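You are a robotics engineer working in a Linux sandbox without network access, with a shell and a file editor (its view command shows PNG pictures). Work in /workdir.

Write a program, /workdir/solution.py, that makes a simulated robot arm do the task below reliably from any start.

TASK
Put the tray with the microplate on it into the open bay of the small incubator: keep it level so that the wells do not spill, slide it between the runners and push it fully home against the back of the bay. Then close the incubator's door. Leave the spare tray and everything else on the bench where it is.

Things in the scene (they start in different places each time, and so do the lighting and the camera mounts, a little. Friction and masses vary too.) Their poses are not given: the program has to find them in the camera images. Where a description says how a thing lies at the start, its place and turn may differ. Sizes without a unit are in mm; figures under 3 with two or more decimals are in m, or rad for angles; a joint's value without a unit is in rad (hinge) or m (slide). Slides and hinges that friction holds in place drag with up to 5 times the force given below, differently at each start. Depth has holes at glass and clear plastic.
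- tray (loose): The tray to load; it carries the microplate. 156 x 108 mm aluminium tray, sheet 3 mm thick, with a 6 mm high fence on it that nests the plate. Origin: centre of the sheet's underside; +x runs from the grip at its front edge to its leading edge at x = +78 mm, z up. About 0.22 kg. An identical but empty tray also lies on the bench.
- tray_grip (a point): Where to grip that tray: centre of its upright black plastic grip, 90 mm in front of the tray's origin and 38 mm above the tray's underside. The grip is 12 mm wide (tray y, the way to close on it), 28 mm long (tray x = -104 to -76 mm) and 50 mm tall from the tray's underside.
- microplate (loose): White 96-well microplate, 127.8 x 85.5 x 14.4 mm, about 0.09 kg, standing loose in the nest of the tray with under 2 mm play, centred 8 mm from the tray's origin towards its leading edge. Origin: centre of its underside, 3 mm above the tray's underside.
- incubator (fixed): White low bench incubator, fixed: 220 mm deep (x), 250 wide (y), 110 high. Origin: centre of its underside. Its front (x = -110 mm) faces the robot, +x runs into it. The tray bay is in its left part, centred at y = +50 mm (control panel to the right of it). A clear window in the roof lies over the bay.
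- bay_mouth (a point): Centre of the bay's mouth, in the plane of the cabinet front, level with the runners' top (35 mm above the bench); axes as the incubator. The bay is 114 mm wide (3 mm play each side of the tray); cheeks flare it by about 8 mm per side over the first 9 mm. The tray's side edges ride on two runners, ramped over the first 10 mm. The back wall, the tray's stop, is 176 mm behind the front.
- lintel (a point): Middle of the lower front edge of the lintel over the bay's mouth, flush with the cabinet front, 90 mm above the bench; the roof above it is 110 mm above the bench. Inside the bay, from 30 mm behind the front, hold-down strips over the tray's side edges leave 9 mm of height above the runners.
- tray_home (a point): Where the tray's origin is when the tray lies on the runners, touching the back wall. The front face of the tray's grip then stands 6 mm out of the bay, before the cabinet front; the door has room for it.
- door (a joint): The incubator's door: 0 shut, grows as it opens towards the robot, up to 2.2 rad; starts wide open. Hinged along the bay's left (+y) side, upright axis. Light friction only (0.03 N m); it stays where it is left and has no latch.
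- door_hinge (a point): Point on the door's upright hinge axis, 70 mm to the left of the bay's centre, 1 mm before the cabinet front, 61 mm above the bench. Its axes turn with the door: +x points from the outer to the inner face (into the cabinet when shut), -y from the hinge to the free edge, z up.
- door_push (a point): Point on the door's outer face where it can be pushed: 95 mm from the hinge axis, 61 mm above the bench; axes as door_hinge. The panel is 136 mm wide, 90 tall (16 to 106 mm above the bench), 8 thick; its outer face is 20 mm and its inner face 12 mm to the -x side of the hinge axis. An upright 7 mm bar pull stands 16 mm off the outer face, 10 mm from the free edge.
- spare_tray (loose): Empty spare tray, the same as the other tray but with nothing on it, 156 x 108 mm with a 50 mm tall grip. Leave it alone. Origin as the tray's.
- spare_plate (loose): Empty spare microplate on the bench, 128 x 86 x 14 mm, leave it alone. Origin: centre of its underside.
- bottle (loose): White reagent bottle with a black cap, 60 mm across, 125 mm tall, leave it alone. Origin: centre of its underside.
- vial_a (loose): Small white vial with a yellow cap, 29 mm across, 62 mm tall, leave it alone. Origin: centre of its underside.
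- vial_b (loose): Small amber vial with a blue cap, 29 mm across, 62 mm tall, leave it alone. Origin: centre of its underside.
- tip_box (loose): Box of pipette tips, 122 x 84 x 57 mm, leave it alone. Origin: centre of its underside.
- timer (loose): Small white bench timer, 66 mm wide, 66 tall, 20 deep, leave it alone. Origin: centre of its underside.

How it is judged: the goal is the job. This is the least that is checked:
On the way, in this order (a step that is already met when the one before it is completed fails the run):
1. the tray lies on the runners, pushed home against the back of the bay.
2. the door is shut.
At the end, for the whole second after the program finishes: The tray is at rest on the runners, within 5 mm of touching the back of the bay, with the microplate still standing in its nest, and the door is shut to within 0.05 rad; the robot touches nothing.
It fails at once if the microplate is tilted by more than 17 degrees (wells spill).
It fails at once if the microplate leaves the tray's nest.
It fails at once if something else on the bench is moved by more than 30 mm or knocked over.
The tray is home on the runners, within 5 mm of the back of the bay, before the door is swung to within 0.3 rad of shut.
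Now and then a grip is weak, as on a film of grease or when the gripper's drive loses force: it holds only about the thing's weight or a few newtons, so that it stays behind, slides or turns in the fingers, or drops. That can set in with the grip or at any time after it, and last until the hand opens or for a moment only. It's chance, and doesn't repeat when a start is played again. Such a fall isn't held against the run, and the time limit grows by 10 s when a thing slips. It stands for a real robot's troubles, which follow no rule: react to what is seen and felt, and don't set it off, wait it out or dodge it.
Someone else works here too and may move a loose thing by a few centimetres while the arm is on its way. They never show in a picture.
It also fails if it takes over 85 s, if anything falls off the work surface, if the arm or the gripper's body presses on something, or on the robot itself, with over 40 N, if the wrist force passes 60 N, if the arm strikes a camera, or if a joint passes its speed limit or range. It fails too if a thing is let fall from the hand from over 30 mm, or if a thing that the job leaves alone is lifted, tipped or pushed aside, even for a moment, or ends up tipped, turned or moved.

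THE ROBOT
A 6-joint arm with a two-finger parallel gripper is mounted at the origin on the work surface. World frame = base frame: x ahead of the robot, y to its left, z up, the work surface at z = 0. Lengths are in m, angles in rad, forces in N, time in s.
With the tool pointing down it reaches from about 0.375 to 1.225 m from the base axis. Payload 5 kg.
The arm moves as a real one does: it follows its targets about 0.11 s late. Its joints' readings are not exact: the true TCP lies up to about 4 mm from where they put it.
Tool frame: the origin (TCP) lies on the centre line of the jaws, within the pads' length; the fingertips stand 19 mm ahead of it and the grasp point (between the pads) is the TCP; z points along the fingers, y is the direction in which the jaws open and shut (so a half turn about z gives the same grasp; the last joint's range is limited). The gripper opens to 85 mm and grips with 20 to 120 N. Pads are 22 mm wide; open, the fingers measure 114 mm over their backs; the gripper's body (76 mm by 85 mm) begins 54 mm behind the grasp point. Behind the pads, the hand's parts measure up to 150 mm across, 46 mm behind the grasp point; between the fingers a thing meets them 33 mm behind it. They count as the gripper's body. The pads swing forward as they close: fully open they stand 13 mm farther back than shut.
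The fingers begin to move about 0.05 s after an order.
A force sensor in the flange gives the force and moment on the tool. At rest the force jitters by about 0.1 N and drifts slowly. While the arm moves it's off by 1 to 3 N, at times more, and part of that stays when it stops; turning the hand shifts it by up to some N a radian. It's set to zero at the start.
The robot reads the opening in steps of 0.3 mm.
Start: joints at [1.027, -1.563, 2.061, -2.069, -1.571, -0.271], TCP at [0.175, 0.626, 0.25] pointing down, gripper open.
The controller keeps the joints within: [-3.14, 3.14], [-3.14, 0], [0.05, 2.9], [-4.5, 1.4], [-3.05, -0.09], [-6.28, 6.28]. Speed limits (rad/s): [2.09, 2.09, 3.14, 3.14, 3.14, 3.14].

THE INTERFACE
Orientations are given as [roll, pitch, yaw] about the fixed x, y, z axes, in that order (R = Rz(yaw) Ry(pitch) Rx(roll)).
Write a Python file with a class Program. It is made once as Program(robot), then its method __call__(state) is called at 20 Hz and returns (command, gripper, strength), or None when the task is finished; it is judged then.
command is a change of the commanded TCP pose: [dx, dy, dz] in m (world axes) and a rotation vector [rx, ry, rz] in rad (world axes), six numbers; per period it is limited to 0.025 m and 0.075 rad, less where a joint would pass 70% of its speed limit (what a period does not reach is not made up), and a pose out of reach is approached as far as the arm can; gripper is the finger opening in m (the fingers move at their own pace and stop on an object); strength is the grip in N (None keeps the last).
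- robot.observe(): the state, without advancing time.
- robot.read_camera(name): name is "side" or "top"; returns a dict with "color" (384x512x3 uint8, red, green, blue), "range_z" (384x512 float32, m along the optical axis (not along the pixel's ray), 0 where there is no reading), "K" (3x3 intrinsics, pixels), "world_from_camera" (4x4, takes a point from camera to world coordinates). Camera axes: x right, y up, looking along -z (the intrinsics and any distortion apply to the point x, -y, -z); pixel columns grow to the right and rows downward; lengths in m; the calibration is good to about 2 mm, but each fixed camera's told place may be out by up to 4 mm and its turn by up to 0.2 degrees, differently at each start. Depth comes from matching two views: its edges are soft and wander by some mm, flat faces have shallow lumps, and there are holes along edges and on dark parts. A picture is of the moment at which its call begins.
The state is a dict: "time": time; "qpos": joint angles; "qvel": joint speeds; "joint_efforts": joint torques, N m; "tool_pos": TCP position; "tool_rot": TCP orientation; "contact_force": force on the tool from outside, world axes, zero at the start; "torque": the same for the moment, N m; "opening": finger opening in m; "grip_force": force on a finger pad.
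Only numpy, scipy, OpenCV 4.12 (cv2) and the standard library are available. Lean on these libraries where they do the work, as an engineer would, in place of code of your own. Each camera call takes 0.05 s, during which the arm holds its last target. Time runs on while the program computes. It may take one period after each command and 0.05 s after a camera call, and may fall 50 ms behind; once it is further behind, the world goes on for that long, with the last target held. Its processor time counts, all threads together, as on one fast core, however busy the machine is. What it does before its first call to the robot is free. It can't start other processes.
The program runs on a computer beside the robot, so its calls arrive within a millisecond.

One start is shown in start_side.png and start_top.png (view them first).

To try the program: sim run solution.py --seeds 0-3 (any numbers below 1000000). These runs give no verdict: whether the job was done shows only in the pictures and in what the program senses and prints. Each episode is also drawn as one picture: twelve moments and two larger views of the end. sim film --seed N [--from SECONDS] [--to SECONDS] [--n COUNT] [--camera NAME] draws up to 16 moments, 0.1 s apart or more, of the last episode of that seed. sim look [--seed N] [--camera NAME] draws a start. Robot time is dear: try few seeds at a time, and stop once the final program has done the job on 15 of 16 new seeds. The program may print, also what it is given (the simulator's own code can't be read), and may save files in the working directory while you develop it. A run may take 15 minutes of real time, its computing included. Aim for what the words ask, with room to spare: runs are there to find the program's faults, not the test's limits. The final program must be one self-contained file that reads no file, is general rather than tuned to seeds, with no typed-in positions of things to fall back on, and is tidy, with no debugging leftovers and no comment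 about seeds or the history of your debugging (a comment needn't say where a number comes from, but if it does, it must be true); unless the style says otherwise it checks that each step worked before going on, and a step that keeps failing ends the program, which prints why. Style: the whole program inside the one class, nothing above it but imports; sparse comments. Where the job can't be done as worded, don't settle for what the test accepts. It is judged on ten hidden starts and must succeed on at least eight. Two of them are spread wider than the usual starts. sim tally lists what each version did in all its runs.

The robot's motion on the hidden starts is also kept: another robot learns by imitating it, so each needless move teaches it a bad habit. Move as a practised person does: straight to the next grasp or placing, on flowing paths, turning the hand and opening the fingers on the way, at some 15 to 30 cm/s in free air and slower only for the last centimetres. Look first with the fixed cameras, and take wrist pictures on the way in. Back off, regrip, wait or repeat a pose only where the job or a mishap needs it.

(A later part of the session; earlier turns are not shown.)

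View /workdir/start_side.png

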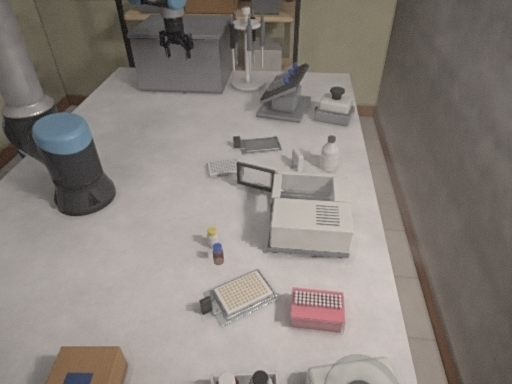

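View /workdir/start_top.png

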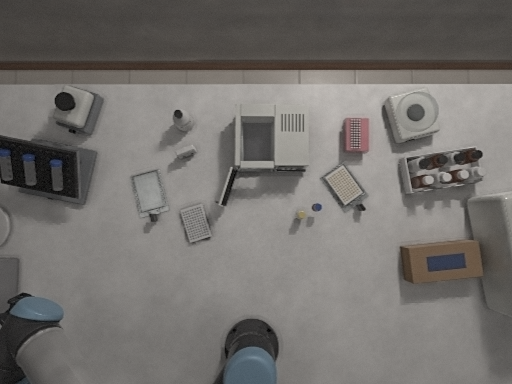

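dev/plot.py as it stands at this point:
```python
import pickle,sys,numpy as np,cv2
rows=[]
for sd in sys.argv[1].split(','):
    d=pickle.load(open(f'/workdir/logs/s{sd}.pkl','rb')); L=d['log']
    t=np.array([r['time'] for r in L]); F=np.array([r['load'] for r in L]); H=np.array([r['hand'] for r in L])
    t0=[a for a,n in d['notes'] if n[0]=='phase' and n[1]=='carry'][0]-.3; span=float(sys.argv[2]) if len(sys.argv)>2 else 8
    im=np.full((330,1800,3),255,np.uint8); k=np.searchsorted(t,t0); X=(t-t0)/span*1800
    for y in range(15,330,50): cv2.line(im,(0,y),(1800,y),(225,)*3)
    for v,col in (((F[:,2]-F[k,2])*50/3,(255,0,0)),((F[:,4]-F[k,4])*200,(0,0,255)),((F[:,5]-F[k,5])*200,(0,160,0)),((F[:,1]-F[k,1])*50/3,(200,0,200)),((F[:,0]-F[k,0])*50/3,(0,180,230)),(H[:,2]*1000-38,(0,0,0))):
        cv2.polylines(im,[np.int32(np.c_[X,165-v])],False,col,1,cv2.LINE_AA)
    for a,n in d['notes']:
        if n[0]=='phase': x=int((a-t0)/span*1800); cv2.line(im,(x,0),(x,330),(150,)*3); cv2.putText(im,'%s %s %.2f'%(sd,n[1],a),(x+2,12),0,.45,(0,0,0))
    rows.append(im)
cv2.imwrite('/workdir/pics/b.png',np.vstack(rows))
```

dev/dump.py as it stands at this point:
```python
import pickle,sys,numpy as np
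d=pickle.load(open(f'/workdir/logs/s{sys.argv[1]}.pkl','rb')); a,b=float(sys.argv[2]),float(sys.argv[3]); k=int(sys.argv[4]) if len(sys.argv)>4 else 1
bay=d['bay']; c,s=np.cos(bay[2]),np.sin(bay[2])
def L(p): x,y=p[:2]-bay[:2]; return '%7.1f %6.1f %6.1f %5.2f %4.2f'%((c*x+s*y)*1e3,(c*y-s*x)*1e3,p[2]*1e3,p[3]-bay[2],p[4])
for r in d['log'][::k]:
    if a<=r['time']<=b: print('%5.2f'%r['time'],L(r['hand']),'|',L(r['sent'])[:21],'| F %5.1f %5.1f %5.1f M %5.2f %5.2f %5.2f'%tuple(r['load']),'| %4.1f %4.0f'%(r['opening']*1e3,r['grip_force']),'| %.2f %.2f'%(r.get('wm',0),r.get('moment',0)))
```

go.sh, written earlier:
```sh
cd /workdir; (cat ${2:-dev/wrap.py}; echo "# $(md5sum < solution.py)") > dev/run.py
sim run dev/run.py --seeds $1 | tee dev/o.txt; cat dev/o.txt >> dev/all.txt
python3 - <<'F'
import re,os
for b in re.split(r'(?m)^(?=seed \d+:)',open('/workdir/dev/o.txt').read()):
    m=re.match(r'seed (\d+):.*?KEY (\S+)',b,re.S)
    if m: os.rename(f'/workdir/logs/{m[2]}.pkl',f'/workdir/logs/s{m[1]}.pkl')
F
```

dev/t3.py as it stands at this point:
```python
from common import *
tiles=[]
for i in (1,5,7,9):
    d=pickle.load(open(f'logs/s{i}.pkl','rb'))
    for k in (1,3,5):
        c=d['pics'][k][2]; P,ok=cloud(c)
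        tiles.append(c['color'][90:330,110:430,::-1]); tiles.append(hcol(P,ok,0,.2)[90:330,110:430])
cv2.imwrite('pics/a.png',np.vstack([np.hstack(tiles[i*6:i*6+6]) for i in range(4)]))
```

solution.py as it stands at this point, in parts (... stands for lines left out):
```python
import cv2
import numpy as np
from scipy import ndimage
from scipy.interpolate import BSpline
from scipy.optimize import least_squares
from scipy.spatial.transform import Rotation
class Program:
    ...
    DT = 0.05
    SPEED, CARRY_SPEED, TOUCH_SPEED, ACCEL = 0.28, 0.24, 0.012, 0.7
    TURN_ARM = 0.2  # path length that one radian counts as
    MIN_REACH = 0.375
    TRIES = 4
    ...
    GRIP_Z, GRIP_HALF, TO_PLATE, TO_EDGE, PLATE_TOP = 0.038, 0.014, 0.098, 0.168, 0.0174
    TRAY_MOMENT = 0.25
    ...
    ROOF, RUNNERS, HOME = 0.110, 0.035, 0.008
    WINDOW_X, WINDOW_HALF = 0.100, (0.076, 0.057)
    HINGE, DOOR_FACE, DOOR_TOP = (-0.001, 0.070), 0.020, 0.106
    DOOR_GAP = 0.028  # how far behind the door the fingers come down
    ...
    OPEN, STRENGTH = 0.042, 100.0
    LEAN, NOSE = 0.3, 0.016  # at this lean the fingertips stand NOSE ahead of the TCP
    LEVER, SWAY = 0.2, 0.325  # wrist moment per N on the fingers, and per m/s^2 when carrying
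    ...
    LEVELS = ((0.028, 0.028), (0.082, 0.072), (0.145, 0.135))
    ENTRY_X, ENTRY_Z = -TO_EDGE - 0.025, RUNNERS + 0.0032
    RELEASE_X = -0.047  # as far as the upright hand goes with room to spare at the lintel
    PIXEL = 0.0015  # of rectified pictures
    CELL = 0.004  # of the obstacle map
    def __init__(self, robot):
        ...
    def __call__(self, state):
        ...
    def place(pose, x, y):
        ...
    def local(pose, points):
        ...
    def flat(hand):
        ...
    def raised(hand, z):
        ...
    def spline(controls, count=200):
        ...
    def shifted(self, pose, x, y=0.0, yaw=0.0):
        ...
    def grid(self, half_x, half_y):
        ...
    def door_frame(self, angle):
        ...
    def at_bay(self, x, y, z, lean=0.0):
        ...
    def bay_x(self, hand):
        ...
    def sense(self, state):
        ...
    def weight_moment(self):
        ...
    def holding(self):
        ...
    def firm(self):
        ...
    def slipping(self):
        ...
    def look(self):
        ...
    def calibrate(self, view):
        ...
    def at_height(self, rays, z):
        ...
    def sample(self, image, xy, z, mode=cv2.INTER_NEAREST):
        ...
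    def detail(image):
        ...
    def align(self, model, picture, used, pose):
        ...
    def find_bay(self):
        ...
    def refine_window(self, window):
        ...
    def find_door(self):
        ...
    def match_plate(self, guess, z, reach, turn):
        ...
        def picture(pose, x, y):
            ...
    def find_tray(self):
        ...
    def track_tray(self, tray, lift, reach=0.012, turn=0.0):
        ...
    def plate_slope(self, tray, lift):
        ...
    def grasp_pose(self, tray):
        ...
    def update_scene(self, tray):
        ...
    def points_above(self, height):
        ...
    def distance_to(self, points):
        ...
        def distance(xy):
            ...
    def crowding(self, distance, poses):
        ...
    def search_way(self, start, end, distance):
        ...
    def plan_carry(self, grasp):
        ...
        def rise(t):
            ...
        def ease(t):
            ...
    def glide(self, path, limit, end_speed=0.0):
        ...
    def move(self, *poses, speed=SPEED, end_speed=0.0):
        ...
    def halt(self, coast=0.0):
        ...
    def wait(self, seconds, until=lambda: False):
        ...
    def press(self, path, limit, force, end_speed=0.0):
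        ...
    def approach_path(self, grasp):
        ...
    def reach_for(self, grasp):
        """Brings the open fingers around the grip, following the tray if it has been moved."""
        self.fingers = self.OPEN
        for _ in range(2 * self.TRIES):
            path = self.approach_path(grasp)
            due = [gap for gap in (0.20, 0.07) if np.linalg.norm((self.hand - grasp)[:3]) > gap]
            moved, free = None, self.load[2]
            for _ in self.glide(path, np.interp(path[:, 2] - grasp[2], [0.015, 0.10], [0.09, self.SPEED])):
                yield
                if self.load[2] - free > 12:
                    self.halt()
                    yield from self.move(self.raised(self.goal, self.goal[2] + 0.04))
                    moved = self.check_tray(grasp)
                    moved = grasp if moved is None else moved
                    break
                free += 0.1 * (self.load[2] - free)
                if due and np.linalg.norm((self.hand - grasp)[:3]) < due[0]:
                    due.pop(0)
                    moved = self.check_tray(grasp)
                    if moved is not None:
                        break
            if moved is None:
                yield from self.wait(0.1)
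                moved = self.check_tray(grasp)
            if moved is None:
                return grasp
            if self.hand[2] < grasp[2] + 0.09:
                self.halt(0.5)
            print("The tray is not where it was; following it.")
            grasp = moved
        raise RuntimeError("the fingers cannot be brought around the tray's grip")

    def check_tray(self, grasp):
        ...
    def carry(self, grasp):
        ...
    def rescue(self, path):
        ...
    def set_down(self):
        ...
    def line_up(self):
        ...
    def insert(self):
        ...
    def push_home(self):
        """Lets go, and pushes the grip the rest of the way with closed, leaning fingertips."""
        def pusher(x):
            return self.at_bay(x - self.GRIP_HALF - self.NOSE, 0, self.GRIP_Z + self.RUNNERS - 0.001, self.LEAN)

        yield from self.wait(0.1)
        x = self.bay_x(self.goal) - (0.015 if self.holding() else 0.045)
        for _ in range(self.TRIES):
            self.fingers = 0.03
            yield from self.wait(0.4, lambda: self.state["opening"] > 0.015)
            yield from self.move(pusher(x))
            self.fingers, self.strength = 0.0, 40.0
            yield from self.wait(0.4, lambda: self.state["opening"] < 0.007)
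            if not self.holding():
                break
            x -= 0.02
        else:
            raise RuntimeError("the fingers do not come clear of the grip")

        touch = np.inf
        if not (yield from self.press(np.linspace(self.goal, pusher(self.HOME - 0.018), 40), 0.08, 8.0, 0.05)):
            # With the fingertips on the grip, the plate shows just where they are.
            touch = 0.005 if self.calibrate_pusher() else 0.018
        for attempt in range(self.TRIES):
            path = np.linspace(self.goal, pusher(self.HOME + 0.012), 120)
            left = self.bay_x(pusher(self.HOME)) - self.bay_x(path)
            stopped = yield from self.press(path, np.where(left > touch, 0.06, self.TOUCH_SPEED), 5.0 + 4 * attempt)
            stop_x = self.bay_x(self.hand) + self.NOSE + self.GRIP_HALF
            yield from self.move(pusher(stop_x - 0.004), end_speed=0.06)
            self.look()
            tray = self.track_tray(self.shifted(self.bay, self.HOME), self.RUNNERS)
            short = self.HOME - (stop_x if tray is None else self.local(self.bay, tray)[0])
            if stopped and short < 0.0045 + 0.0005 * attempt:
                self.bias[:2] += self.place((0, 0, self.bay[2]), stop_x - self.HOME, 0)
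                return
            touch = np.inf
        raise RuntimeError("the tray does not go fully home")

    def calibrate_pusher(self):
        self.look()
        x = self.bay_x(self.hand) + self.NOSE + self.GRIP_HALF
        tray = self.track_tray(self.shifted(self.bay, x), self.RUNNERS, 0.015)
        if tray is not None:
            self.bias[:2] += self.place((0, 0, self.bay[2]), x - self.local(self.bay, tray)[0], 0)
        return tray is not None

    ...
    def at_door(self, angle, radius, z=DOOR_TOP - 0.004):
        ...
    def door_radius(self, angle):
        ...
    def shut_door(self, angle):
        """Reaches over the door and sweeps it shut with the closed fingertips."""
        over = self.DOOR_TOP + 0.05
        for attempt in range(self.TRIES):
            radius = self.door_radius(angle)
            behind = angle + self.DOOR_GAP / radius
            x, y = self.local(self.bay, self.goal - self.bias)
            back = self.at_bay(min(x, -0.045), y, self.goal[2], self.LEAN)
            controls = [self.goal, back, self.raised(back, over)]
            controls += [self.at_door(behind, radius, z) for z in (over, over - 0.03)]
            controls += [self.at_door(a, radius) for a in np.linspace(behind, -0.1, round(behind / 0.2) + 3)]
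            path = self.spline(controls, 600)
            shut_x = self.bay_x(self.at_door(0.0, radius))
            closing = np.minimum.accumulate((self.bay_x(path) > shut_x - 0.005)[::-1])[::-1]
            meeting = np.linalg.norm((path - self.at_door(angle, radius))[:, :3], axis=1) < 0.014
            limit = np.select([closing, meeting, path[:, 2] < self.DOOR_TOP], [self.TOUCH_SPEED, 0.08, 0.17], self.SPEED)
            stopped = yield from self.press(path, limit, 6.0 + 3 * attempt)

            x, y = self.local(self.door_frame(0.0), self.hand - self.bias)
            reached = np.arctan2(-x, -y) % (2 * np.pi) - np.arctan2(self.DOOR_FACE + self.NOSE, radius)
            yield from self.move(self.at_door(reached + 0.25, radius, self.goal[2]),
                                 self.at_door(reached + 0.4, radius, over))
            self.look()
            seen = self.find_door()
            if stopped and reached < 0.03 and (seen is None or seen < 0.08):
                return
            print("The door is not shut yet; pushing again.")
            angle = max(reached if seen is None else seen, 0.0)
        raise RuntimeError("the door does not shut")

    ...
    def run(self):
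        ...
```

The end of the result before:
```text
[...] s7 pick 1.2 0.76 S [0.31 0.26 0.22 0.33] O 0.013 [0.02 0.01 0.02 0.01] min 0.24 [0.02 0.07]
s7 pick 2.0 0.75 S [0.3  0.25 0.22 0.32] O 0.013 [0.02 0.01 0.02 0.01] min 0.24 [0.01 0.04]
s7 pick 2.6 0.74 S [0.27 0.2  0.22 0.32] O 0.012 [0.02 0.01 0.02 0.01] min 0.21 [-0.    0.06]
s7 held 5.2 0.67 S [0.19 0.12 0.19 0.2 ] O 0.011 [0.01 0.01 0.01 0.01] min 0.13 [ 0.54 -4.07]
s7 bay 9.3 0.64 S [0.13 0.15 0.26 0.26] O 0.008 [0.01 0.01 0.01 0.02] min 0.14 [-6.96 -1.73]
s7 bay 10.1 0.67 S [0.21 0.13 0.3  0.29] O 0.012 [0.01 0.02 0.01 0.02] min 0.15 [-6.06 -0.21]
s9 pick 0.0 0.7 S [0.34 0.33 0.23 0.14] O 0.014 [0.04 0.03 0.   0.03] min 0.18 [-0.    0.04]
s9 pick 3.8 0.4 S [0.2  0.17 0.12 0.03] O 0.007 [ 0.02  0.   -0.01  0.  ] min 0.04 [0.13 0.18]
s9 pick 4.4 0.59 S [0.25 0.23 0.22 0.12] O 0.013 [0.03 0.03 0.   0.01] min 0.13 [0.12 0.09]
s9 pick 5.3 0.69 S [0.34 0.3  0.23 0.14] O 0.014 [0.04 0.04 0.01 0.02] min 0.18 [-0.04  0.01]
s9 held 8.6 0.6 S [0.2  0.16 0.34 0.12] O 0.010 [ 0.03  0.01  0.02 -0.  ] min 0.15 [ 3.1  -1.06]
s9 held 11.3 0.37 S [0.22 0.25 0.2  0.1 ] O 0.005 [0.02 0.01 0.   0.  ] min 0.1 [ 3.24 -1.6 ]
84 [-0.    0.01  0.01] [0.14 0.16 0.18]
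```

```bash
cd /workdir; rm dev/sol_try.py dev/t8.py; python3 - <<'E'
s=open('solution.py').read()
def rep(a,b):
    global s
    assert s.count(a)==1,(s.count(a),a)
    s=s.replace(a,b)
rep("pusher(self.HOME + 0.012), 120)","pusher(self.HOME + 0.018), 120)")
rep('''            limit = np.select([closing, meeting, path[:, 2] < self.DOOR_TOP], [self.TOUCH_SPEED, 0.08, 0.17], self.SPEED)
''','''            sweeping = path[:, 2] < self.DOOR_TOP
            limit = np.select([closing, meeting, sweeping], [self.TOUCH_SPEED, 0.08, 0.17], self.SPEED)
''')
rep('''            # With the fingertips on the grip, the plate shows just where they are.
''','')
rep('''    def calibrate_pusher(self):
''','''    def calibrate_pusher(self):
        """With the fingertips on the grip, the plate shows just where they are."""
''')
rep('''            print("The tray is not where it was; following it.")
''','''            print("Adjusting the grasp to where the tray lies now.")
''')
open('solution.py','w').write(s)
E
awk 'length>120' solution.py; sim run solution.py --seeds 200-207
```

```text
seed 200: ran (24.65 s)
  peaks (forces smoothed over 0.04 s; joint_speed as a share of its limit): {'wrist_N': 15.95, 'joint_speed': 0.39}
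  printed:
    The tray caught in the bay's mouth; lining it up again.
    The tray is not held properly; taking it again.
    The tray is not held properly; taking it again.
    The tray is home and the door is shut.
seed 201: ran (20.35 s)
  peaks (forces smoothed over 0.04 s; joint_speed as a share of its limit): {'wrist_N': 22.41, 'joint_speed': 0.4}
  printed:
    The tray is home and the door is shut.
seed 202: ran (17.46 s, 0.06 s of it while the program computed)
  peaks (forces smoothed over 0.04 s; joint_speed as a share of its limit): {'wrist_N': 21.21, 'joint_speed': 0.43}
  printed:
    The tray is home and the door is shut.
seed 203: ran (20.61 s, 0.06 s of it while the program computed)
  peaks (forces smoothed over 0.04 s; joint_speed as a share of its limit): {'wrist_N': 21.32, 'joint_speed': 0.38}
  printed:
    The tray is not held properly; taking it again.
    The tray is home and the door is shut.
seed 204: ran (18.25 s)
  peaks (forces smoothed over 0.04 s; joint_speed as a share of its limit): {'wrist_N': 21.58, 'joint_speed': 0.39}
  printed:
    The tray is home and the door is shut.
seed 205: ran (18.3 s, 0.05 s of it while the program computed)
  peaks (forces smoothed over 0.04 s; joint_speed as a share of its limit): {'wrist_N': 20.72, 'joint_speed': 0.38}
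  printed:
    The tray is home and the door is shut.
seed 206: ran (17.45 s, 0.05 s of it while the program computed)
  peaks (forces smoothed over 0.04 s; joint_speed as a share of its limit): {'wrist_N': 21.0, 'joint_speed': 0.38}
  printed:
    The tray is home and the door is shut.
seed 207: ran (17.35 s)
  peaks (forces smoothed over 0.04 s; joint_speed as a share of its limit): {'wrist_N': 23.25, 'joint_speed': 0.42}
  printed:
    The tray is home and the door is shut.
seed 200 drawn, picture: /workdir/pics/film_43_200.png
seed 201 drawn, picture: /workdir/pics/film_43_201.png
seed 202 drawn, picture: /workdir/pics/film_43_202.png
seed 203 drawn, picture: /workdir/pics/film_43_203.png
seed 204 drawn, picture: /workdir/pics/film_43_204.png
seed 205 drawn, picture: /workdir/pics/film_43_205.png
seed 206 drawn, picture: /workdir/pics/film_43_206.png
seed 207 drawn, picture: /workdir/pics/film_43_207.png
8 run
```

View /workdir/pics/film_43_200.png

```bash
cd /workdir; sim tally | tail -3; cat > dev/ends.py <<'E'
import cv2,sys,glob,numpy as np
t=[]
for f in sys.argv[1:]:
    im=cv2.imread(f); a=cv2.resize(im[760:1000,140:480],None,fx=1.4,fy=1.4,interpolation=cv2.INTER_CUBIC); b=cv2.resize(im[820:1060,790:1060],None,fx=1.4,fy=1.4,interpolation=cv2.INTER_CUBIC)
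    o=np.hstack([a,b]); cv2.putText(o,f[-7:-4],(5,20),0,.7,(0,0,255),2); t.append(o)
cv2.imwrite('pics/a.png',np.vstack([np.hstack(t[i:i+2]) for i in range(0,len(t),2)]))
E
python3 dev/ends.py pics/film_43_20*.png; sim film --seed 200 --from 5.5 --to 13 --n 16 --camera side
```

View /workdir/pics/a.png

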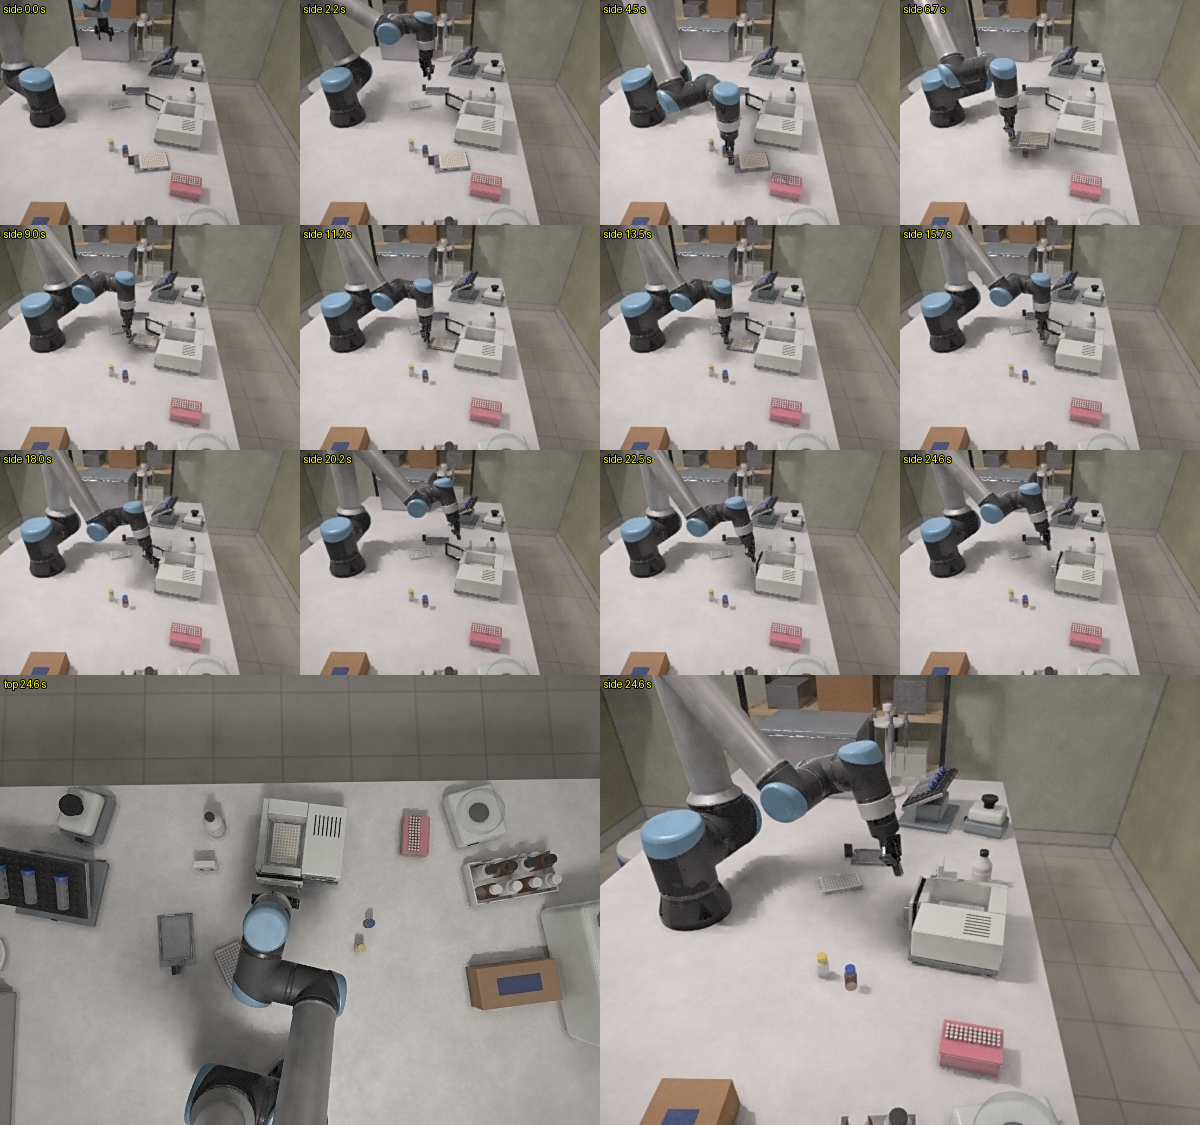

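```text
version 8, dev/run.py: 2 runs, on seeds 5,7; peak wrist force 16 N, highest fall 2 mm, largest shift of a thing to be left alone 0 mm
version 9, dev/run.py: 4 runs, on seeds 100-103; peak wrist force 31 N, highest fall 1 mm, largest shift of a thing to be left alone 0 mm
version 10, solution.py as it stands: 8 runs, on seeds 200-207; peak wrist force 23 N, highest fall 3 mm, largest shift of a thing to be left alone 0 mm
picture: /workdir/pics/part_2_200.png
```

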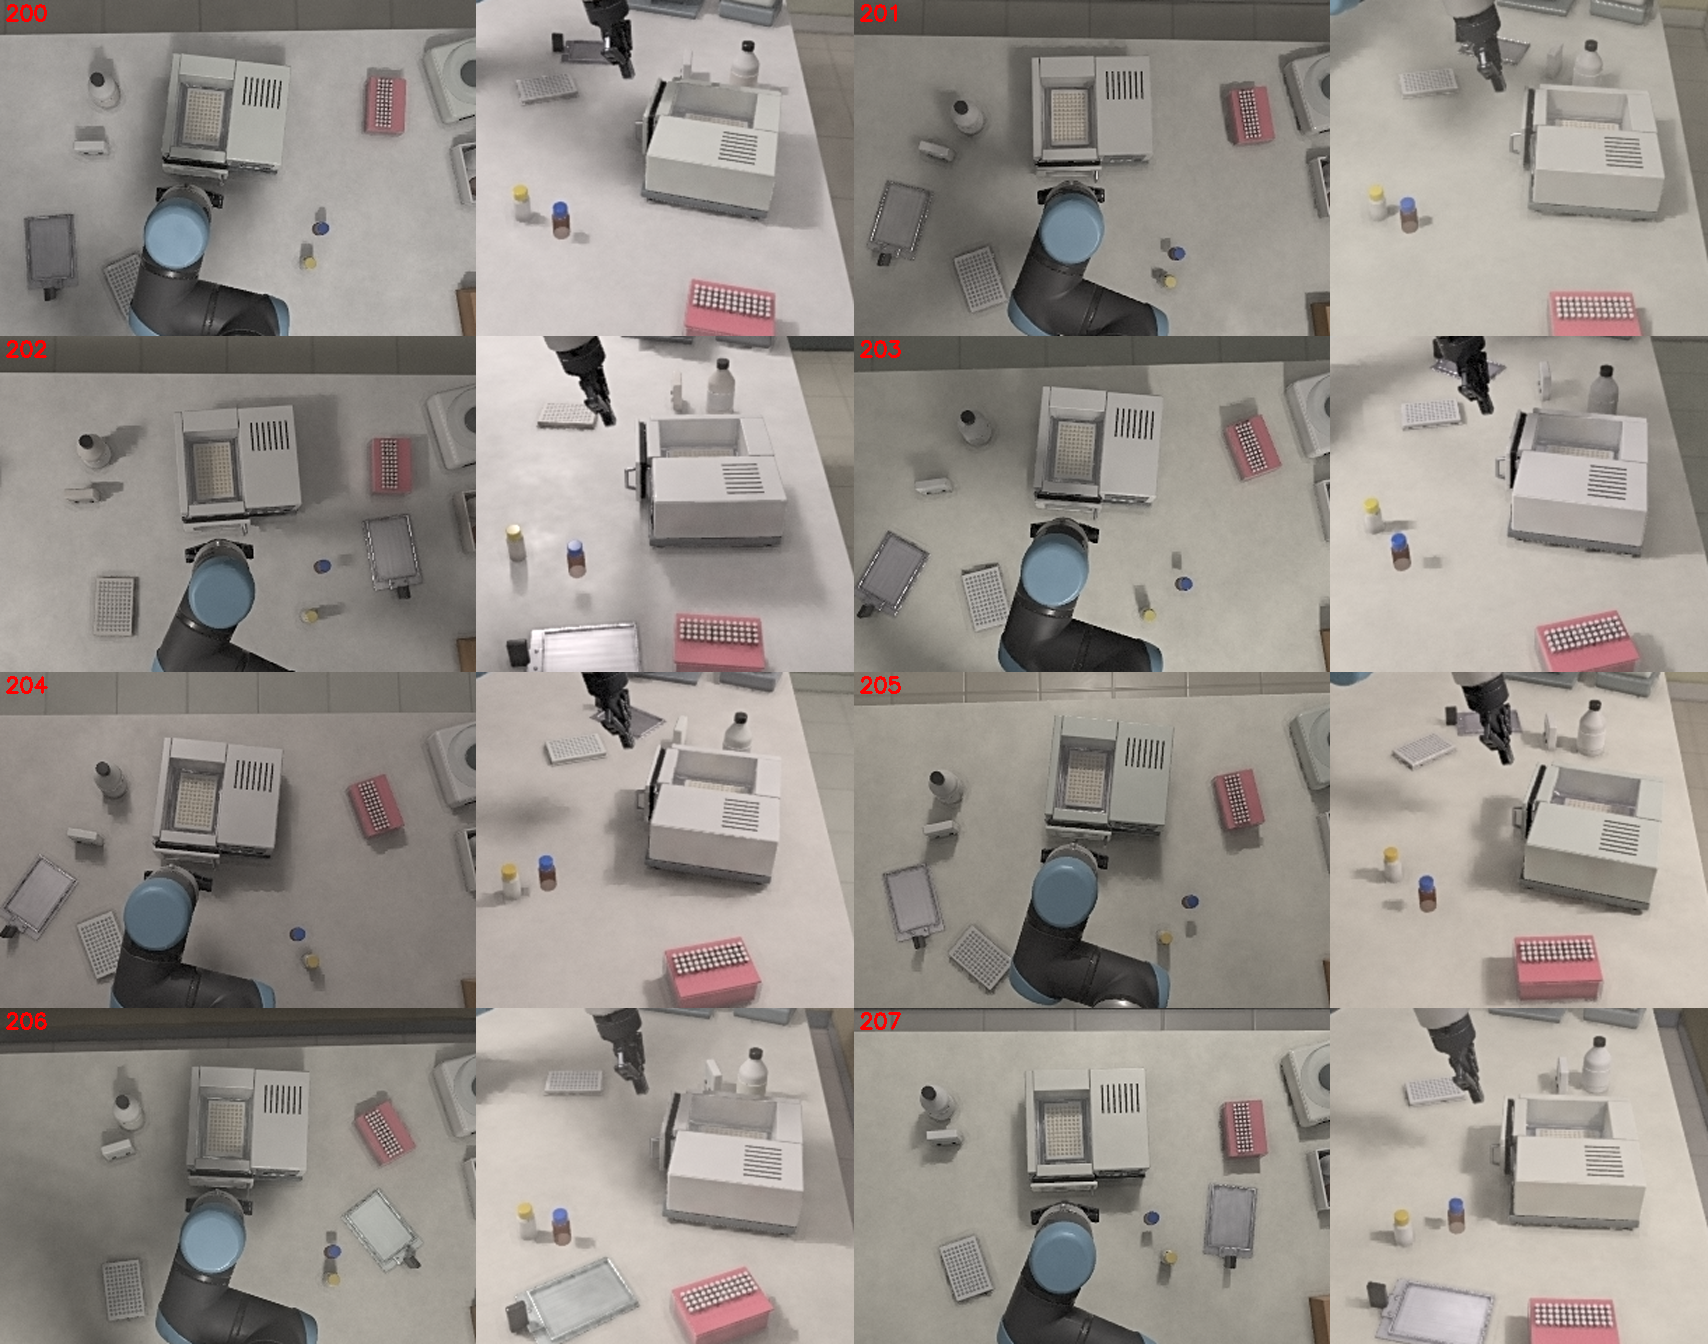

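View /workdir/pics/part_2_200.png

```bash
cd /workdir; bash dev/go.sh 200; python3 dev/plot.py 200 9
```

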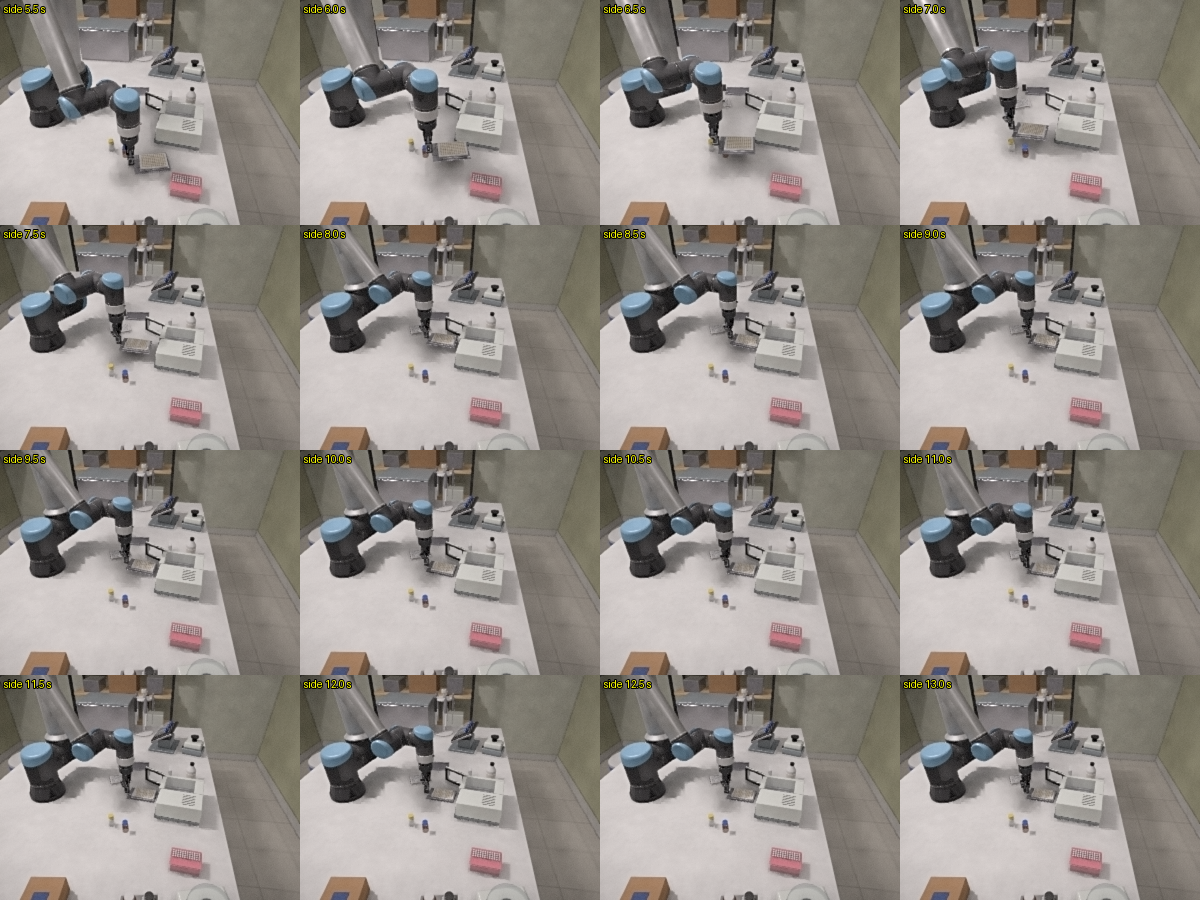

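```text
seed 200: ran (18.6 s)
  peaks (forces smoothed over 0.04 s; joint_speed as a share of its limit): {'wrist_N': 26.33, 'joint_speed': 0.39}
  printed:
    0.00   door 1.95
    0.00   slope 10.0 [-0.3 -0.6]
    0.00 phase reach_for [ 0.5231 -0.2834  0.038   0.2341  0.    ]
    3.45   track check_tray 0.49 [-0.1  0.2 -0.1]
    4.25   track check_tray 0.68 [-0.2  0.2 -0.1]
    4.90   track check_tray 0.68 [-0.2  0.1 -0.1]
    4.90 phase carry [ 0.5231 -0.2834  0.038   0.2341  0.    ]
    5.20   way None
    5.35   way 0.4924
    7.95 phase insert
    7.95   slope 38.1 [38.6 -1.4]
    7.95   track line_up 0.69 [ 2.8 -3.7 -0.4]
    10.15 phase push_home
    12.00   press False x -44.7992
    12.00   track calibrate_pusher 0.56 [-6.1  0.3 -0.5]
    12.85   press True x -22.1197
    13.00   track push_home 0.67 [-0.1  0.  -0.7]
    13.00 phase shut_door 1.95
    16.60   press True x -36.9149
    17.25   door 0.0
    The tray is home and the door is shut.
    KEY 0.44763
seed 200 drawn, picture: /workdir/pics/film_44_200.png
1 run
```

```bash
cd /workdir; cat > dev/faults.txt <<'E'
{'0.44763':dict(phase='insert',at=.68,dur=9,open=.0119),'0.43492':dict(phase='insert',at=.8,dur=9,open=.01195)}
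E
bash dev/go.sh 101,200 dev/wrapf.py; sim tally | tail -1; python3 dev/dump.py 200 8.5 13 
```

```text
seed 101: ran (18.3 s)
  peaks (forces smoothed over 0.04 s; joint_speed as a share of its limit): {'wrist_N': 26.66, 'joint_speed': 0.37}
  printed:
    0.00   door 1.95
    0.00   slope 10.0 [-1.5 -0.5]
    0.00 phase reach_for [0.3487 0.2911 0.038  0.0198 0.    ]
    1.45   track check_tray 0.77 [-0. -0.  0.]
    2.30   track check_tray 0.77 [-0.  -0.2  0.1]
    2.90   track check_tray 0.77 [-0.  -0.1  0.1]
    2.90 phase carry [0.3487 0.2911 0.038  0.0198 0.    ]
    3.20   way 0.5438
    3.50 phase rescue
    3.50 FAILED carry [ 0.3479  0.2903  0.0466  0.0081 -0.0009] 0.0106 93.9084
    The tray is not held properly; taking it again.
    3.50 phase set_down
    4.40   slope 20.0 [-0.8  0.1]
    4.40   track set_down 0.75 [ 0.2  1.2 -0.3]
    4.40   slope 10.0 [-0.7 -0.1]
    4.40 phase reach_for [ 0.3474  0.2906  0.038  -0.0119  0.    ]
    4.65   track check_tray 0.78 [-0.   0.1  0. ]
    4.65 phase carry [ 0.3474  0.2906  0.038  -0.0119  0.    ]
    4.95   way 0.5317
    7.65 phase insert
    7.65   slope 38.0 [38.  -1.6]
    7.65   track line_up 0.66 [-2.1 -0.3 -0.5]
    8.50 INJECT [ 0.4807 -0.0228  0.076   0.0429 -0.0006]
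    9.95 phase push_home
    11.80   press False x -44.8001
    11.80   track calibrate_pusher 0.64 [-0.7 -0.8 -0.3]
    12.55   press True x -22.2672
    12.70   track push_home 0.73 [-0.6 -1.1 -0.2]
    12.70 phase shut_door 1.95
    16.30   press True x -36.869
    16.95   door 0.01
    The tray is home and the door is shut.
    KEY 0.43492
seed 200: ran (28.0 s)
  peaks (forces smoothed over 0.04 s; joint_speed as a share of its limit): {'wrist_N': 27.8, 'joint_speed': 0.39}
  printed:
    0.00   door 1.95
    0.00   slope 10.0 [-0.3 -0.6]
    0.00 phase reach_for [ 0.5231 -0.2834  0.038   0.2341  0.    ]
    3.45   track check_tray 0.49 [-0.1  0.2 -0.1]
    4.25   track check_tray 0.68 [-0.2  0.2 -0.1]
    4.90   track check_tray 0.68 [-0.2  0.1 -0.1]
    4.90 phase carry [ 0.5231 -0.2834  0.038   0.2341  0.    ]
    5.20   way None
    5.35   way 0.4924
    6.30 phase rescue
    6.55   slope 81.7 [67.7 -6.2]
    9.70 FAILED carry [ 0.4363  0.0494  0.081  -0.1237  0.1422] 0.0103 99.0767
    The tray is not held properly; taking it again.
    9.70 phase set_down
    11.45   slope 20.0 [-0.8  0.3]
    11.45   track set_down 0.7 [ 6.3 -4.6  0.3]
    11.45   slope 10.0 [-0.3 -0.7]
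    11.45 phase reach_for [ 0.4435  0.0471  0.038  -0.1229  0.    ]
    12.00   track check_tray 0.65 [-0.1 -0.2  0.1]
    12.00 phase carry [ 0.4435  0.0471  0.038  -0.1229  0.    ]
    12.30   way 0.008
    12.85 phase insert
    12.85   slope 35.7 [35.3 -1.7]
    12.85   track line_up 0.62 [-0.8 -6.6  0.7]
    13.55 INJECT [ 0.4643  0.0553  0.076  -0.1361 -0.0007]
    The tray caught in the bay's mouth; lining it up again.
    14.50   slope 39.5 [ 11.3 -18.8]
    14.50 FAILED insert [ 0.4396  0.0564  0.0775 -0.1361 -0.0003] 0.012 4.123
    The tray is not held properly; taking it again.
    14.50 phase set_down
    16.20   slope 20.0 [-0.7 -1.2]
    16.20   track set_down 0.61 [-0.7 -4.2 -0.1]
    16.20   slope 10.0 [-0.4 -1.4]
    16.20 phase reach_for [ 0.4379  0.0523  0.038  -0.1381  0.    ]
    16.50   track check_tray 0.7 [-0.1 -0.5  0.2]
    16.50 phase carry [ 0.4379  0.0523  0.038  -0.1381  0.    ]
    16.80   way 0.0014
    17.30 phase insert
    17.30   slope 32.3 [31.  -0.8]
    17.30   track line_up 0.63 [-1.3 -5.9  0.7]
    19.60 phase push_home
    21.45   press False x -44.7869
    21.45   track calibrate_pusher 0.57 [-1.9 -0.7  0. ]
    22.20   press True x -22.6409
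    22.35   track push_home 0.66 [-0.3 -0.8 -0.1]
    22.35 phase shut_door 1.95
    26.00   press True x -36.3998
    26.65   door -0.01
    The tray is home and the door is shut.
    KEY 0.44763
seed 101 drawn, picture: /workdir/pics/film_46_101.png
seed 200 drawn, picture: /workdir/pics/film_46_200.png
2 run
version 12, dev/run.py: 2 runs, on seeds 101,200; peak wrist force 28 N, highest fall 4 mm, largest shift of a thing to be left alone 0 mm
 8.50  -203.7 -166.4  124.5  0.07 0.14 |  -206.1 -143.8  122.1 | F   1.4   0.5  -2.5 M  0.01  0.74  0.04 | 10.3   99 | 0.71 0.27
 8.55  -204.6 -159.0  124.0  0.07 0.14 |  -206.6 -136.5  120.3 | F   1.6   0.4  -2.4 M  0.01  0.71  0.02 | 10.3   99 | 0.72 0.27
 8.60  -205.4 -151.7  123.0  0.07 0.14 |  -207.0 -129.4  118.1 | F   0.3   1.4  -2.9 M  0.07  0.70  0.03 | 10.3   99 | 0.69 0.27
 8.65  -206.1 -144.3  121.7  0.07 0.14 |  -207.2 -122.3  115.7 | F   1.4  -0.1  -2.3 M  0.04  0.74  0.07 | 10.3   99 | 0.69 0.27
 8.70  -206.6 -137.1  119.9  0.07 0.14 |  -207.3 -115.3  113.1 | F   2.1  -0.2  -3.7 M  0.06  0.73  0.05 | 10.3   99 | 0.72 0.27
 8.75  -207.0 -129.9  117.8  0.06 0.14 |  -207.3 -108.3  110.3 | F   1.4  -0.3  -3.9 M  0.01  0.71  0.03 | 10.3   99 | 0.72 0.27
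 8.80  -207.2 -122.8  115.4  0.06 0.14 |  -207.2 -101.4  107.4 | F   0.6   0.2  -4.2 M  0.07  0.73  0.05 | 10.3   99 | 0.70 0.27
 8.85  -207.4 -115.8  112.9  0.06 0.14 |  -207.0  -94.5  104.5 | F  -0.8   0.2  -3.6 M  0.04  0.72  0.02 | 10.3   99 | 0.71 0.27
 8.90  -207.4 -108.8  110.1  0.06 0.14 |  -206.7  -87.6  101.6 | F   1.1   0.5  -3.0 M  0.05  0.72  0.02 | 10.3   99 | 0.71 0.27
 8.95  -207.3 -101.9  107.3  0.06 0.14 |  -206.3  -80.6   98.8 | F   1.6   0.5  -3.2 M  0.02  0.74  0.05 | 10.3   99 | 0.70 0.27
 9.00  -207.1  -95.0  104.4  0.06 0.14 |  -205.7  -73.7   96.0 | F   0.3   0.3  -3.0 M  0.01  0.73  0.03 | 10.3   99 | 0.73 0.27
 9.05  -206.8  -88.1  101.6  0.06 0.14 |  -205.1  -66.7   93.5 | F  -0.2  -1.4  -2.7 M  0.02  0.74  0.04 | 10.3   99 | 0.72 0.27
 9.10  -206.4  -81.1   98.8  0.06 0.14 |  -204.3  -59.6   91.1 | F   1.1  -1.2  -3.3 M  0.04  0.72  0.02 | 10.3   99 | 0.72 0.27
 9.15  -205.9  -74.2   96.1  0.06 0.14 |  -203.4  -52.5   88.9 | F   1.1  -0.5  -1.9 M  0.00  0.75  0.03 | 10.3   99 | 0.70 0.27
 9.20  -205.2  -67.2   93.5  0.06 0.14 |  -202.4  -45.4   87.0 | F   0.9  -0.7  -2.3 M  0.02  0.76  0.02 | 10.3   99 | 0.73 0.27
 9.25  -204.5  -60.1   91.2  0.05 0.14 |  -201.2  -38.2   85.3 | F   1.1  -1.1  -3.2 M -0.02  0.75  0.04 | 10.3   99 | 0.74 0.27
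 9.30  -203.6  -53.1   89.0  0.05 0.14 |  -200.0  -31.1   83.9 | F   1.5   0.4  -3.5 M  0.04  0.76  0.03 | 10.3   99 | 0.73 0.27
 9.35  -202.6  -46.0   87.1  0.05 0.14 |  -198.6  -23.9   82.8 | F   1.2  -0.3  -4.0 M  0.01  0.77  0.03 | 10.3   99 | 0.74 0.27
 9.40  -201.5  -38.8   85.4  0.04 0.14 |  -197.1  -16.7   82.0 | F   0.1   0.9  -2.2 M -0.00  0.76  0.03 | 10.3   99 | 0.76 0.27
 9.45  -200.3  -31.7   84.0  0.04 0.14 |  -195.5  -10.0   81.5 | F   0.2   1.6  -3.6 M -0.00  0.77  0.03 | 10.3   99 | 0.74 0.27
 9.50  -198.9  -24.5   82.9  0.03 0.14 |  -194.3   -4.9   81.3 | F   1.0   0.4  -3.1 M  0.05  0.75  0.04 | 10.3   99 | 0.75 0.27
 9.55  -197.4  -17.6   82.0  0.02 0.14 |  -193.4   -1.6   81.2 | F   1.8   0.8  -3.3 M  0.13  0.73  0.05 | 10.3   99 | 0.74 0.27
 9.60  -196.1  -11.5   81.5  0.02 0.14 |  -193.0   -0.2   81.2 | F   2.2   1.8  -3.1 M  0.19  0.71  0.06 | 10.3   99 | 0.74 0.27
 9.65  -195.0   -6.6   81.2  0.01 0.14 |  -193.0   -0.0   81.2 | F   1.4   1.6  -3.7 M  0.22  0.68  0.05 | 10.3   99 | 0.74 0.27
 9.70  -194.2   -3.2   81.0  0.00 0.14 |  -193.0   -0.0   80.2 | F   1.3   0.6  -3.3 M  0.24  0.70  0.07 | 10.3   99 | 0.72 0.27
 9.75  -193.7   -1.4   80.9  0.00 0.14 |  -193.0   -0.0   77.4 | F   0.8  -0.0  -3.2 M  0.17  0.68  0.08 | 10.3   99 | 0.74 0.27
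 9.80  -193.4   -0.5   80.5  0.00 0.14 |  -193.0   -0.0   73.7 | F   0.9  -0.4  -1.8 M  0.06  0.68  0.05 | 10.3   99 | 0.70 0.27
 9.85  -193.3   -0.2   79.1  0.00 0.14 |  -193.0   -0.0   70.5 | F   1.1   0.4  -2.6 M  0.01  0.70  0.05 | 10.3   99 | 0.69 0.27
 9.90  -193.2   -0.0   76.7  0.00 0.14 |  -193.0   -0.0   67.9 | F   1.8   0.5  -2.8 M  0.03  0.71  0.03 | 10.3   99 | 0.71 0.27
 9.95  -193.2    0.0   73.7  0.00 0.14 |  -193.0   -0.0   65.5 | F   1.5   0.1  -4.0 M  0.01  0.72  0.02 | 10.3   99 | 0.73 0.27
10.00  -193.3    0.0   70.8  0.00 0.14 |  -193.0   -0.0   63.6 | F   1.6  -0.5  -3.8 M  0.01  0.75  0.04 | 10.3   99 | 0.73 0.27
10.05  -193.3    0.1   68.1  0.00 0.14 |  -193.0   -0.0   61.9 | F   1.5   0.4  -2.9 M  0.01  0.74  0.01 | 10.3   99 | 0.74 0.27
10.10  -193.4    0.1   65.7  0.00 0.14 |  -193.0   -0.0   60.4 | F   0.6   0.3  -2.6 M  0.00  0.74  0.03 | 10.3   99 | 0.74 0.27
10.15  -193.4    0.1   63.7 -0.00 0.14 |  -193.0   -0.0   59.2 | F   0.8   0.6  -2.9 M  0.03  0.75  0.04 | 10.3   99 | 0.75 0.27
10.20  -193.4    0.0   61.9 -0.00 0.14 |  -193.0   -0.0   57.9 | F   0.7   0.7  -3.7 M  0.04  0.74  0.04 | 10.3   99 | 0.75 0.27
10.25  -193.4    0.1   60.4 -0.00 0.14 |  -193.0   -0.0   56.7 | F   1.2  -0.5  -2.6 M -0.02  0.75  0.03 | 10.3   99 | 0.74 0.27
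10.30  -193.4    0.0   59.1 -0.00 0.14 |  -193.0   -0.0   55.4 | F   1.0  -0.1  -2.9 M -0.03  0.75  0.02 | 10.3   99 | 0.75 0.27
10.35  -193.3    0.0   57.8 -0.00 0.14 |  -193.0   -0.0   54.2 | F   1.8  -0.2  -3.0 M  0.05  0.74  0.04 | 10.3   99 | 0.75 0.27
10.40  -193.3    0.0   56.5 -0.00 0.14 |  -193.0   -0.0   52.9 | F   1.0   0.3  -3.0 M  0.05  0.74  0.05 | 10.3   99 | 0.74 0.27
10.45  -193.3    0.0   55.3 -0.00 0.14 |  -193.0   -0.0   51.7 | F   0.9   0.1  -3.0 M -0.01  0.71  0.02 | 10.3   99 | 0.74 0.27
10.50  -193.3    0.0   54.0 -0.00 0.14 |  -193.0   -0.0   50.4 | F   1.0   0.4  -2.5 M  0.03  0.72  0.02 | 10.3   99 | 0.72 0.27
10.55  -193.3    0.1   52.8  0.00 0.14 |  -193.0   -0.0   49.2 | F   0.6  -0.2  -3.1 M -0.02  0.72  0.02 | 10.3   99 | 0.72 0.27
10.60  -193.3    0.0   51.5 -0.00 0.14 |  -193.0   -0.0   47.9 | F   0.7   0.4  -2.9 M -0.02  0.73  0.01 | 10.3   99 | 0.72 0.27
10.65  -193.3    0.1   50.3  0.00 0.14 |  -193.0   -0.0   46.7 | F   0.8  -0.0  -2.7 M  0.01  0.74  0.04 | 10.3   99 | 0.73 0.27
10.70  -193.3    0.1   49.0 -0.00 0.14 |  -193.0   -0.0   45.4 | F   1.0   1.0  -3.4 M  0.02  0.73  0.02 | 10.3   99 | 0.74 0.27
10.75  -193.3    0.0   47.8 -0.00 0.14 |  -193.0   -0.0   44.2 | F   1.9   1.1  -3.3 M  0.01  0.74  0.00 | 10.3   99 | 0.73 0.27
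10.80  -193.3    0.0   46.5 -0.00 0.14 |  -193.0   -0.0   42.9 | F   1.5   0.5  -3.1 M  0.05  0.73  0.02 | 10.3   99 | 0.74 0.27
10.85  -193.3    0.0   45.3 -0.00 0.14 |  -193.0   -0.0   41.7 | F   0.6   0.6  -3.4 M  0.01  0.74  0.03 | 10.3   99 | 0.72 0.27
10.90  -193.3    0.0   44.0 -0.00 0.14 |  -193.0   -0.0   40.7 | F   0.6   0.3  -3.3 M  0.04  0.75  0.04 | 10.3   99 | 0.74 0.27
10.95  -193.3    0.1   42.8 -0.00 0.14 |  -193.0   -0.0   40.1 | F   1.0   0.3  -3.2 M -0.00  0.75  0.02 | 10.3   99 | 0.75 0.27
11.00  -193.3    0.1   41.6 -0.00 0.14 |  -193.0   -0.0   40.0 | F   1.3   0.4  -3.1 M  0.03  0.74  0.02 | 10.3   99 | 0.75 0.27
11.05  -193.3    0.0   40.8 -0.00 0.14 |  -193.0   -0.0   40.0 | F   1.2   0.8  -3.6 M  0.01  0.74  0.02 | 10.3   99 | 0.74 0.27
11.10  -193.4    0.1   40.2 -0.00 0.14 |  -193.0   -0.0   40.0 | F   0.8   0.7  -0.1 M  0.05  0.72  0.04 | 10.3   99 | 0.74 0.27
11.15  -193.2    0.0   40.1 -0.00 0.14 |  -193.0   -0.0   40.0 | F  -0.4   0.7   6.8 M  0.05  1.00  0.05 | 10.3  100 | 0.69 0.27
11.20  -193.0   -0.0   40.1  0.00 0.14 |  -193.0   -0.0   40.0 | F  -0.9   0.9   6.4 M  0.04  1.00  0.04 | 10.3  101 | 1.01 0.27
11.25  -193.1    0.0   40.0  0.00 0.14 |  -193.0   -0.0   40.0 | F   0.9   0.3   0.5 M  0.01  0.29  0.03 | 16.3    0 | 1.03 0.27
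11.30  -193.0    0.0   40.0  0.00 0.14 |  -193.0   -0.0   40.0 | F   1.4   0.5   0.6 M  0.01  0.31  0.03 | 23.7    0 | 0.28 0.27
11.35  -193.0    0.0   40.0  0.00 0.14 |  -193.0   -0.0   40.0 | F   1.0   0.4   0.5 M  0.01  0.30  0.03 | 31.0    0 | 0.31 0.27
11.40  -193.0    0.0   40.0  0.00 0.14 |  -193.0   -0.0   40.0 | F   0.4   0.3   0.2 M  0.00  0.30  0.02 | 38.6    0 | 0.30 0.27
11.45  -193.0   -0.0   40.0 -0.00 0.14 |  -192.2   -0.6   40.0 | F   1.2   0.3   0.3 M  0.01  0.29  0.03 | 41.9    0 | 0.30 0.27
11.55  -193.1   -0.0   39.9  0.00 0.14 |  -191.3   -1.3   40.0 | F   0.3   0.3  -0.1 M  0.03  0.38  0.03 | 41.9    0 | 0.30 0.27
11.60  -193.0   -0.2   39.8  0.00 0.13 |  -190.3   -2.0   39.9 | F  -0.0   0.8  -0.3 M  0.04  0.40  0.03 | 41.9    0 | 0.37 0.27
11.65  -192.4   -0.6   39.7  0.00 0.12 |  -189.4   -2.7   39.8 | F  -0.7   0.4   0.1 M  0.03  0.31  0.02 | 41.9    0 | 0.34 0.27
11.70  -191.5   -1.2   39.7  0.00 0.10 |  -188.4   -3.4   39.5 | F  -0.3   0.5   0.5 M  0.04  0.24  0.01 | 41.9    0 | 0.27 0.27
11.75  -190.5   -1.9   39.6  0.00 0.08 |  -187.5   -4.0   39.2 | F  -0.3  -0.3   1.1 M  0.01  0.18  0.01 | 41.9    0 | 0.22 0.27
11.80  -189.5   -2.6   39.5  0.00 0.06 |  -186.9   -4.5   38.6 | F   1.1  -0.1  -0.4 M  0.02  0.12  0.01 | 41.9    0 | 0.18 0.27
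11.85  -188.5   -3.3   39.3  0.00 0.04 |  -186.7   -4.6   38.0 | F   0.7  -0.2  -0.2 M  0.01  0.05 -0.00 | 41.9    0 | 0.12 0.27
11.90  -187.5   -3.9   39.1  0.00 0.02 |  -186.7   -4.6   38.0 | F   1.5   0.1  -0.5 M -0.00 -0.04 -0.01 | 41.9    0 | 0.06 0.27
11.95  -186.8   -4.3   38.8  0.01 0.01 |  -186.7   -4.6   38.0 | F   1.2  -0.3   0.2 M -0.01 -0.08 -0.01 | 41.9    0 | -0.01 0.27
12.00  -186.6   -4.5   38.4  0.01 0.01 |  -186.7   -4.6   38.0 | F   0.7   0.7  -0.4 M  0.01 -0.05 -0.00 | 41.9    0 | -0.02 0.20
12.10  -186.6   -4.6   38.1  0.01 0.00 |  -186.7   -4.6   38.0 | F   0.1   0.7   0.2 M  0.01  0.00 -0.01 | 41.9    0 | -0.02 0.20
12.15  -186.7   -4.6   38.0  0.01 0.00 |  -186.7   -4.6   38.0 | F   0.1   0.7  -0.3 M  0.01  0.00 -0.01 | 36.2    0 | 0.01 0.20
12.20  -186.7   -4.6   38.0  0.01 0.00 |  -186.7   -4.6   38.0 | F  -0.2   0.3   0.1 M  0.02  0.00 -0.01 | 28.8    0 | -0.00 0.20
12.25  -186.7   -4.6   38.0  0.01 0.00 |  -186.7   -4.6   38.0 | F   0.0   0.1  -0.2 M  0.02 -0.01 -0.00 | 21.2    0 | 0.00 0.20
12.30  -186.7   -4.6   38.0  0.01 0.00 |  -186.7   -4.6   38.0 | F  -0.0   1.5   0.5 M  0.30  0.01  0.00 | 13.6    0 | -0.01 0.20
12.35  -186.4   -4.6   38.2  0.01 0.00 |  -186.7   -4.6   39.0 | F   1.0  -0.5   1.4 M  0.11 -0.14 -0.10 | 10.6   97 | -0.04 0.20
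12.40  -186.4   -4.6   38.3  0.01 0.00 |  -186.8   -4.6   41.8 | F   1.3   0.3   1.0 M  0.17 -0.28 -0.06 | 10.6   97 | -0.08 0.20
12.45  -186.7   -4.6   38.6  0.01 0.00 |  -186.9   -4.5   46.4 | F   0.5   0.3  -2.6 M  0.08 -0.02 -0.02 | 10.6   97 | -0.25 0.20
12.50  -187.0   -4.6   39.8  0.01 -0.00 |  -187.2   -4.2   52.7 | F  -0.2   1.0  -5.3 M  0.04  0.39 -0.01 | 10.6   97 | -0.01 0.20
12.55  -187.3   -4.5   42.5  0.01 -0.00 |  -187.9   -3.7   60.6 | F  -0.4   0.8  -5.5 M  0.02  0.32 -0.01 | 10.6   97 | 0.38 0.22
12.60  -187.5   -4.3   46.9  0.01 -0.00 |  -189.0   -2.9   67.6 | F   0.1  -0.4  -5.2 M  0.01  0.27  0.02 | 10.6   97 | 0.31 0.23
12.65  -187.9   -4.0   52.9  0.00 -0.00 |  -190.3   -1.9   72.6 | F   0.1   0.3  -5.1 M  0.00  0.25 -0.01 | 10.6   97 | 0.29 0.24
12.70  -188.4   -3.5   59.6  0.00 -0.00 |  -191.8   -0.8   75.5 | F  -0.1  -0.8  -2.9 M  0.01  0.24  0.01 | 10.6   97 | 0.27 0.25
12.75  -189.3   -2.8   65.8  0.00 -0.00 |  -193.0   -0.0   76.2 | F  -0.1  -0.8  -3.3 M -0.00  0.20  0.00 | 10.6   97 | 0.27 0.25
12.80  -190.4   -1.9   70.7  0.00 -0.00 |  -193.0    0.0   76.2 | F   0.7   0.2  -2.5 M  0.05  0.25  0.02 | 10.6   97 | 0.23 0.25
12.85  -191.5   -1.0   73.7  0.00 0.00 |  -190.5    2.3   76.2 | F  -0.1   0.3  -3.2 M  0.08  0.32  0.00 | 10.6   97 | 0.26 0.25
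12.95  -192.8   -0.0   75.7  0.00 -0.00 |  -188.6    3.9   76.2 | F  -0.6  -0.6  -3.9 M -0.07  0.40 -0.02 | 10.6   97 | 0.27 0.25
13.00  -192.2    1.0   75.8 -0.00 -0.00 |  -186.4    5.1   76.2 | F  -0.6  -0.2  -3.6 M -0.01  0.36 -0.02 | 10.6   97 | 0.29 0.26
```

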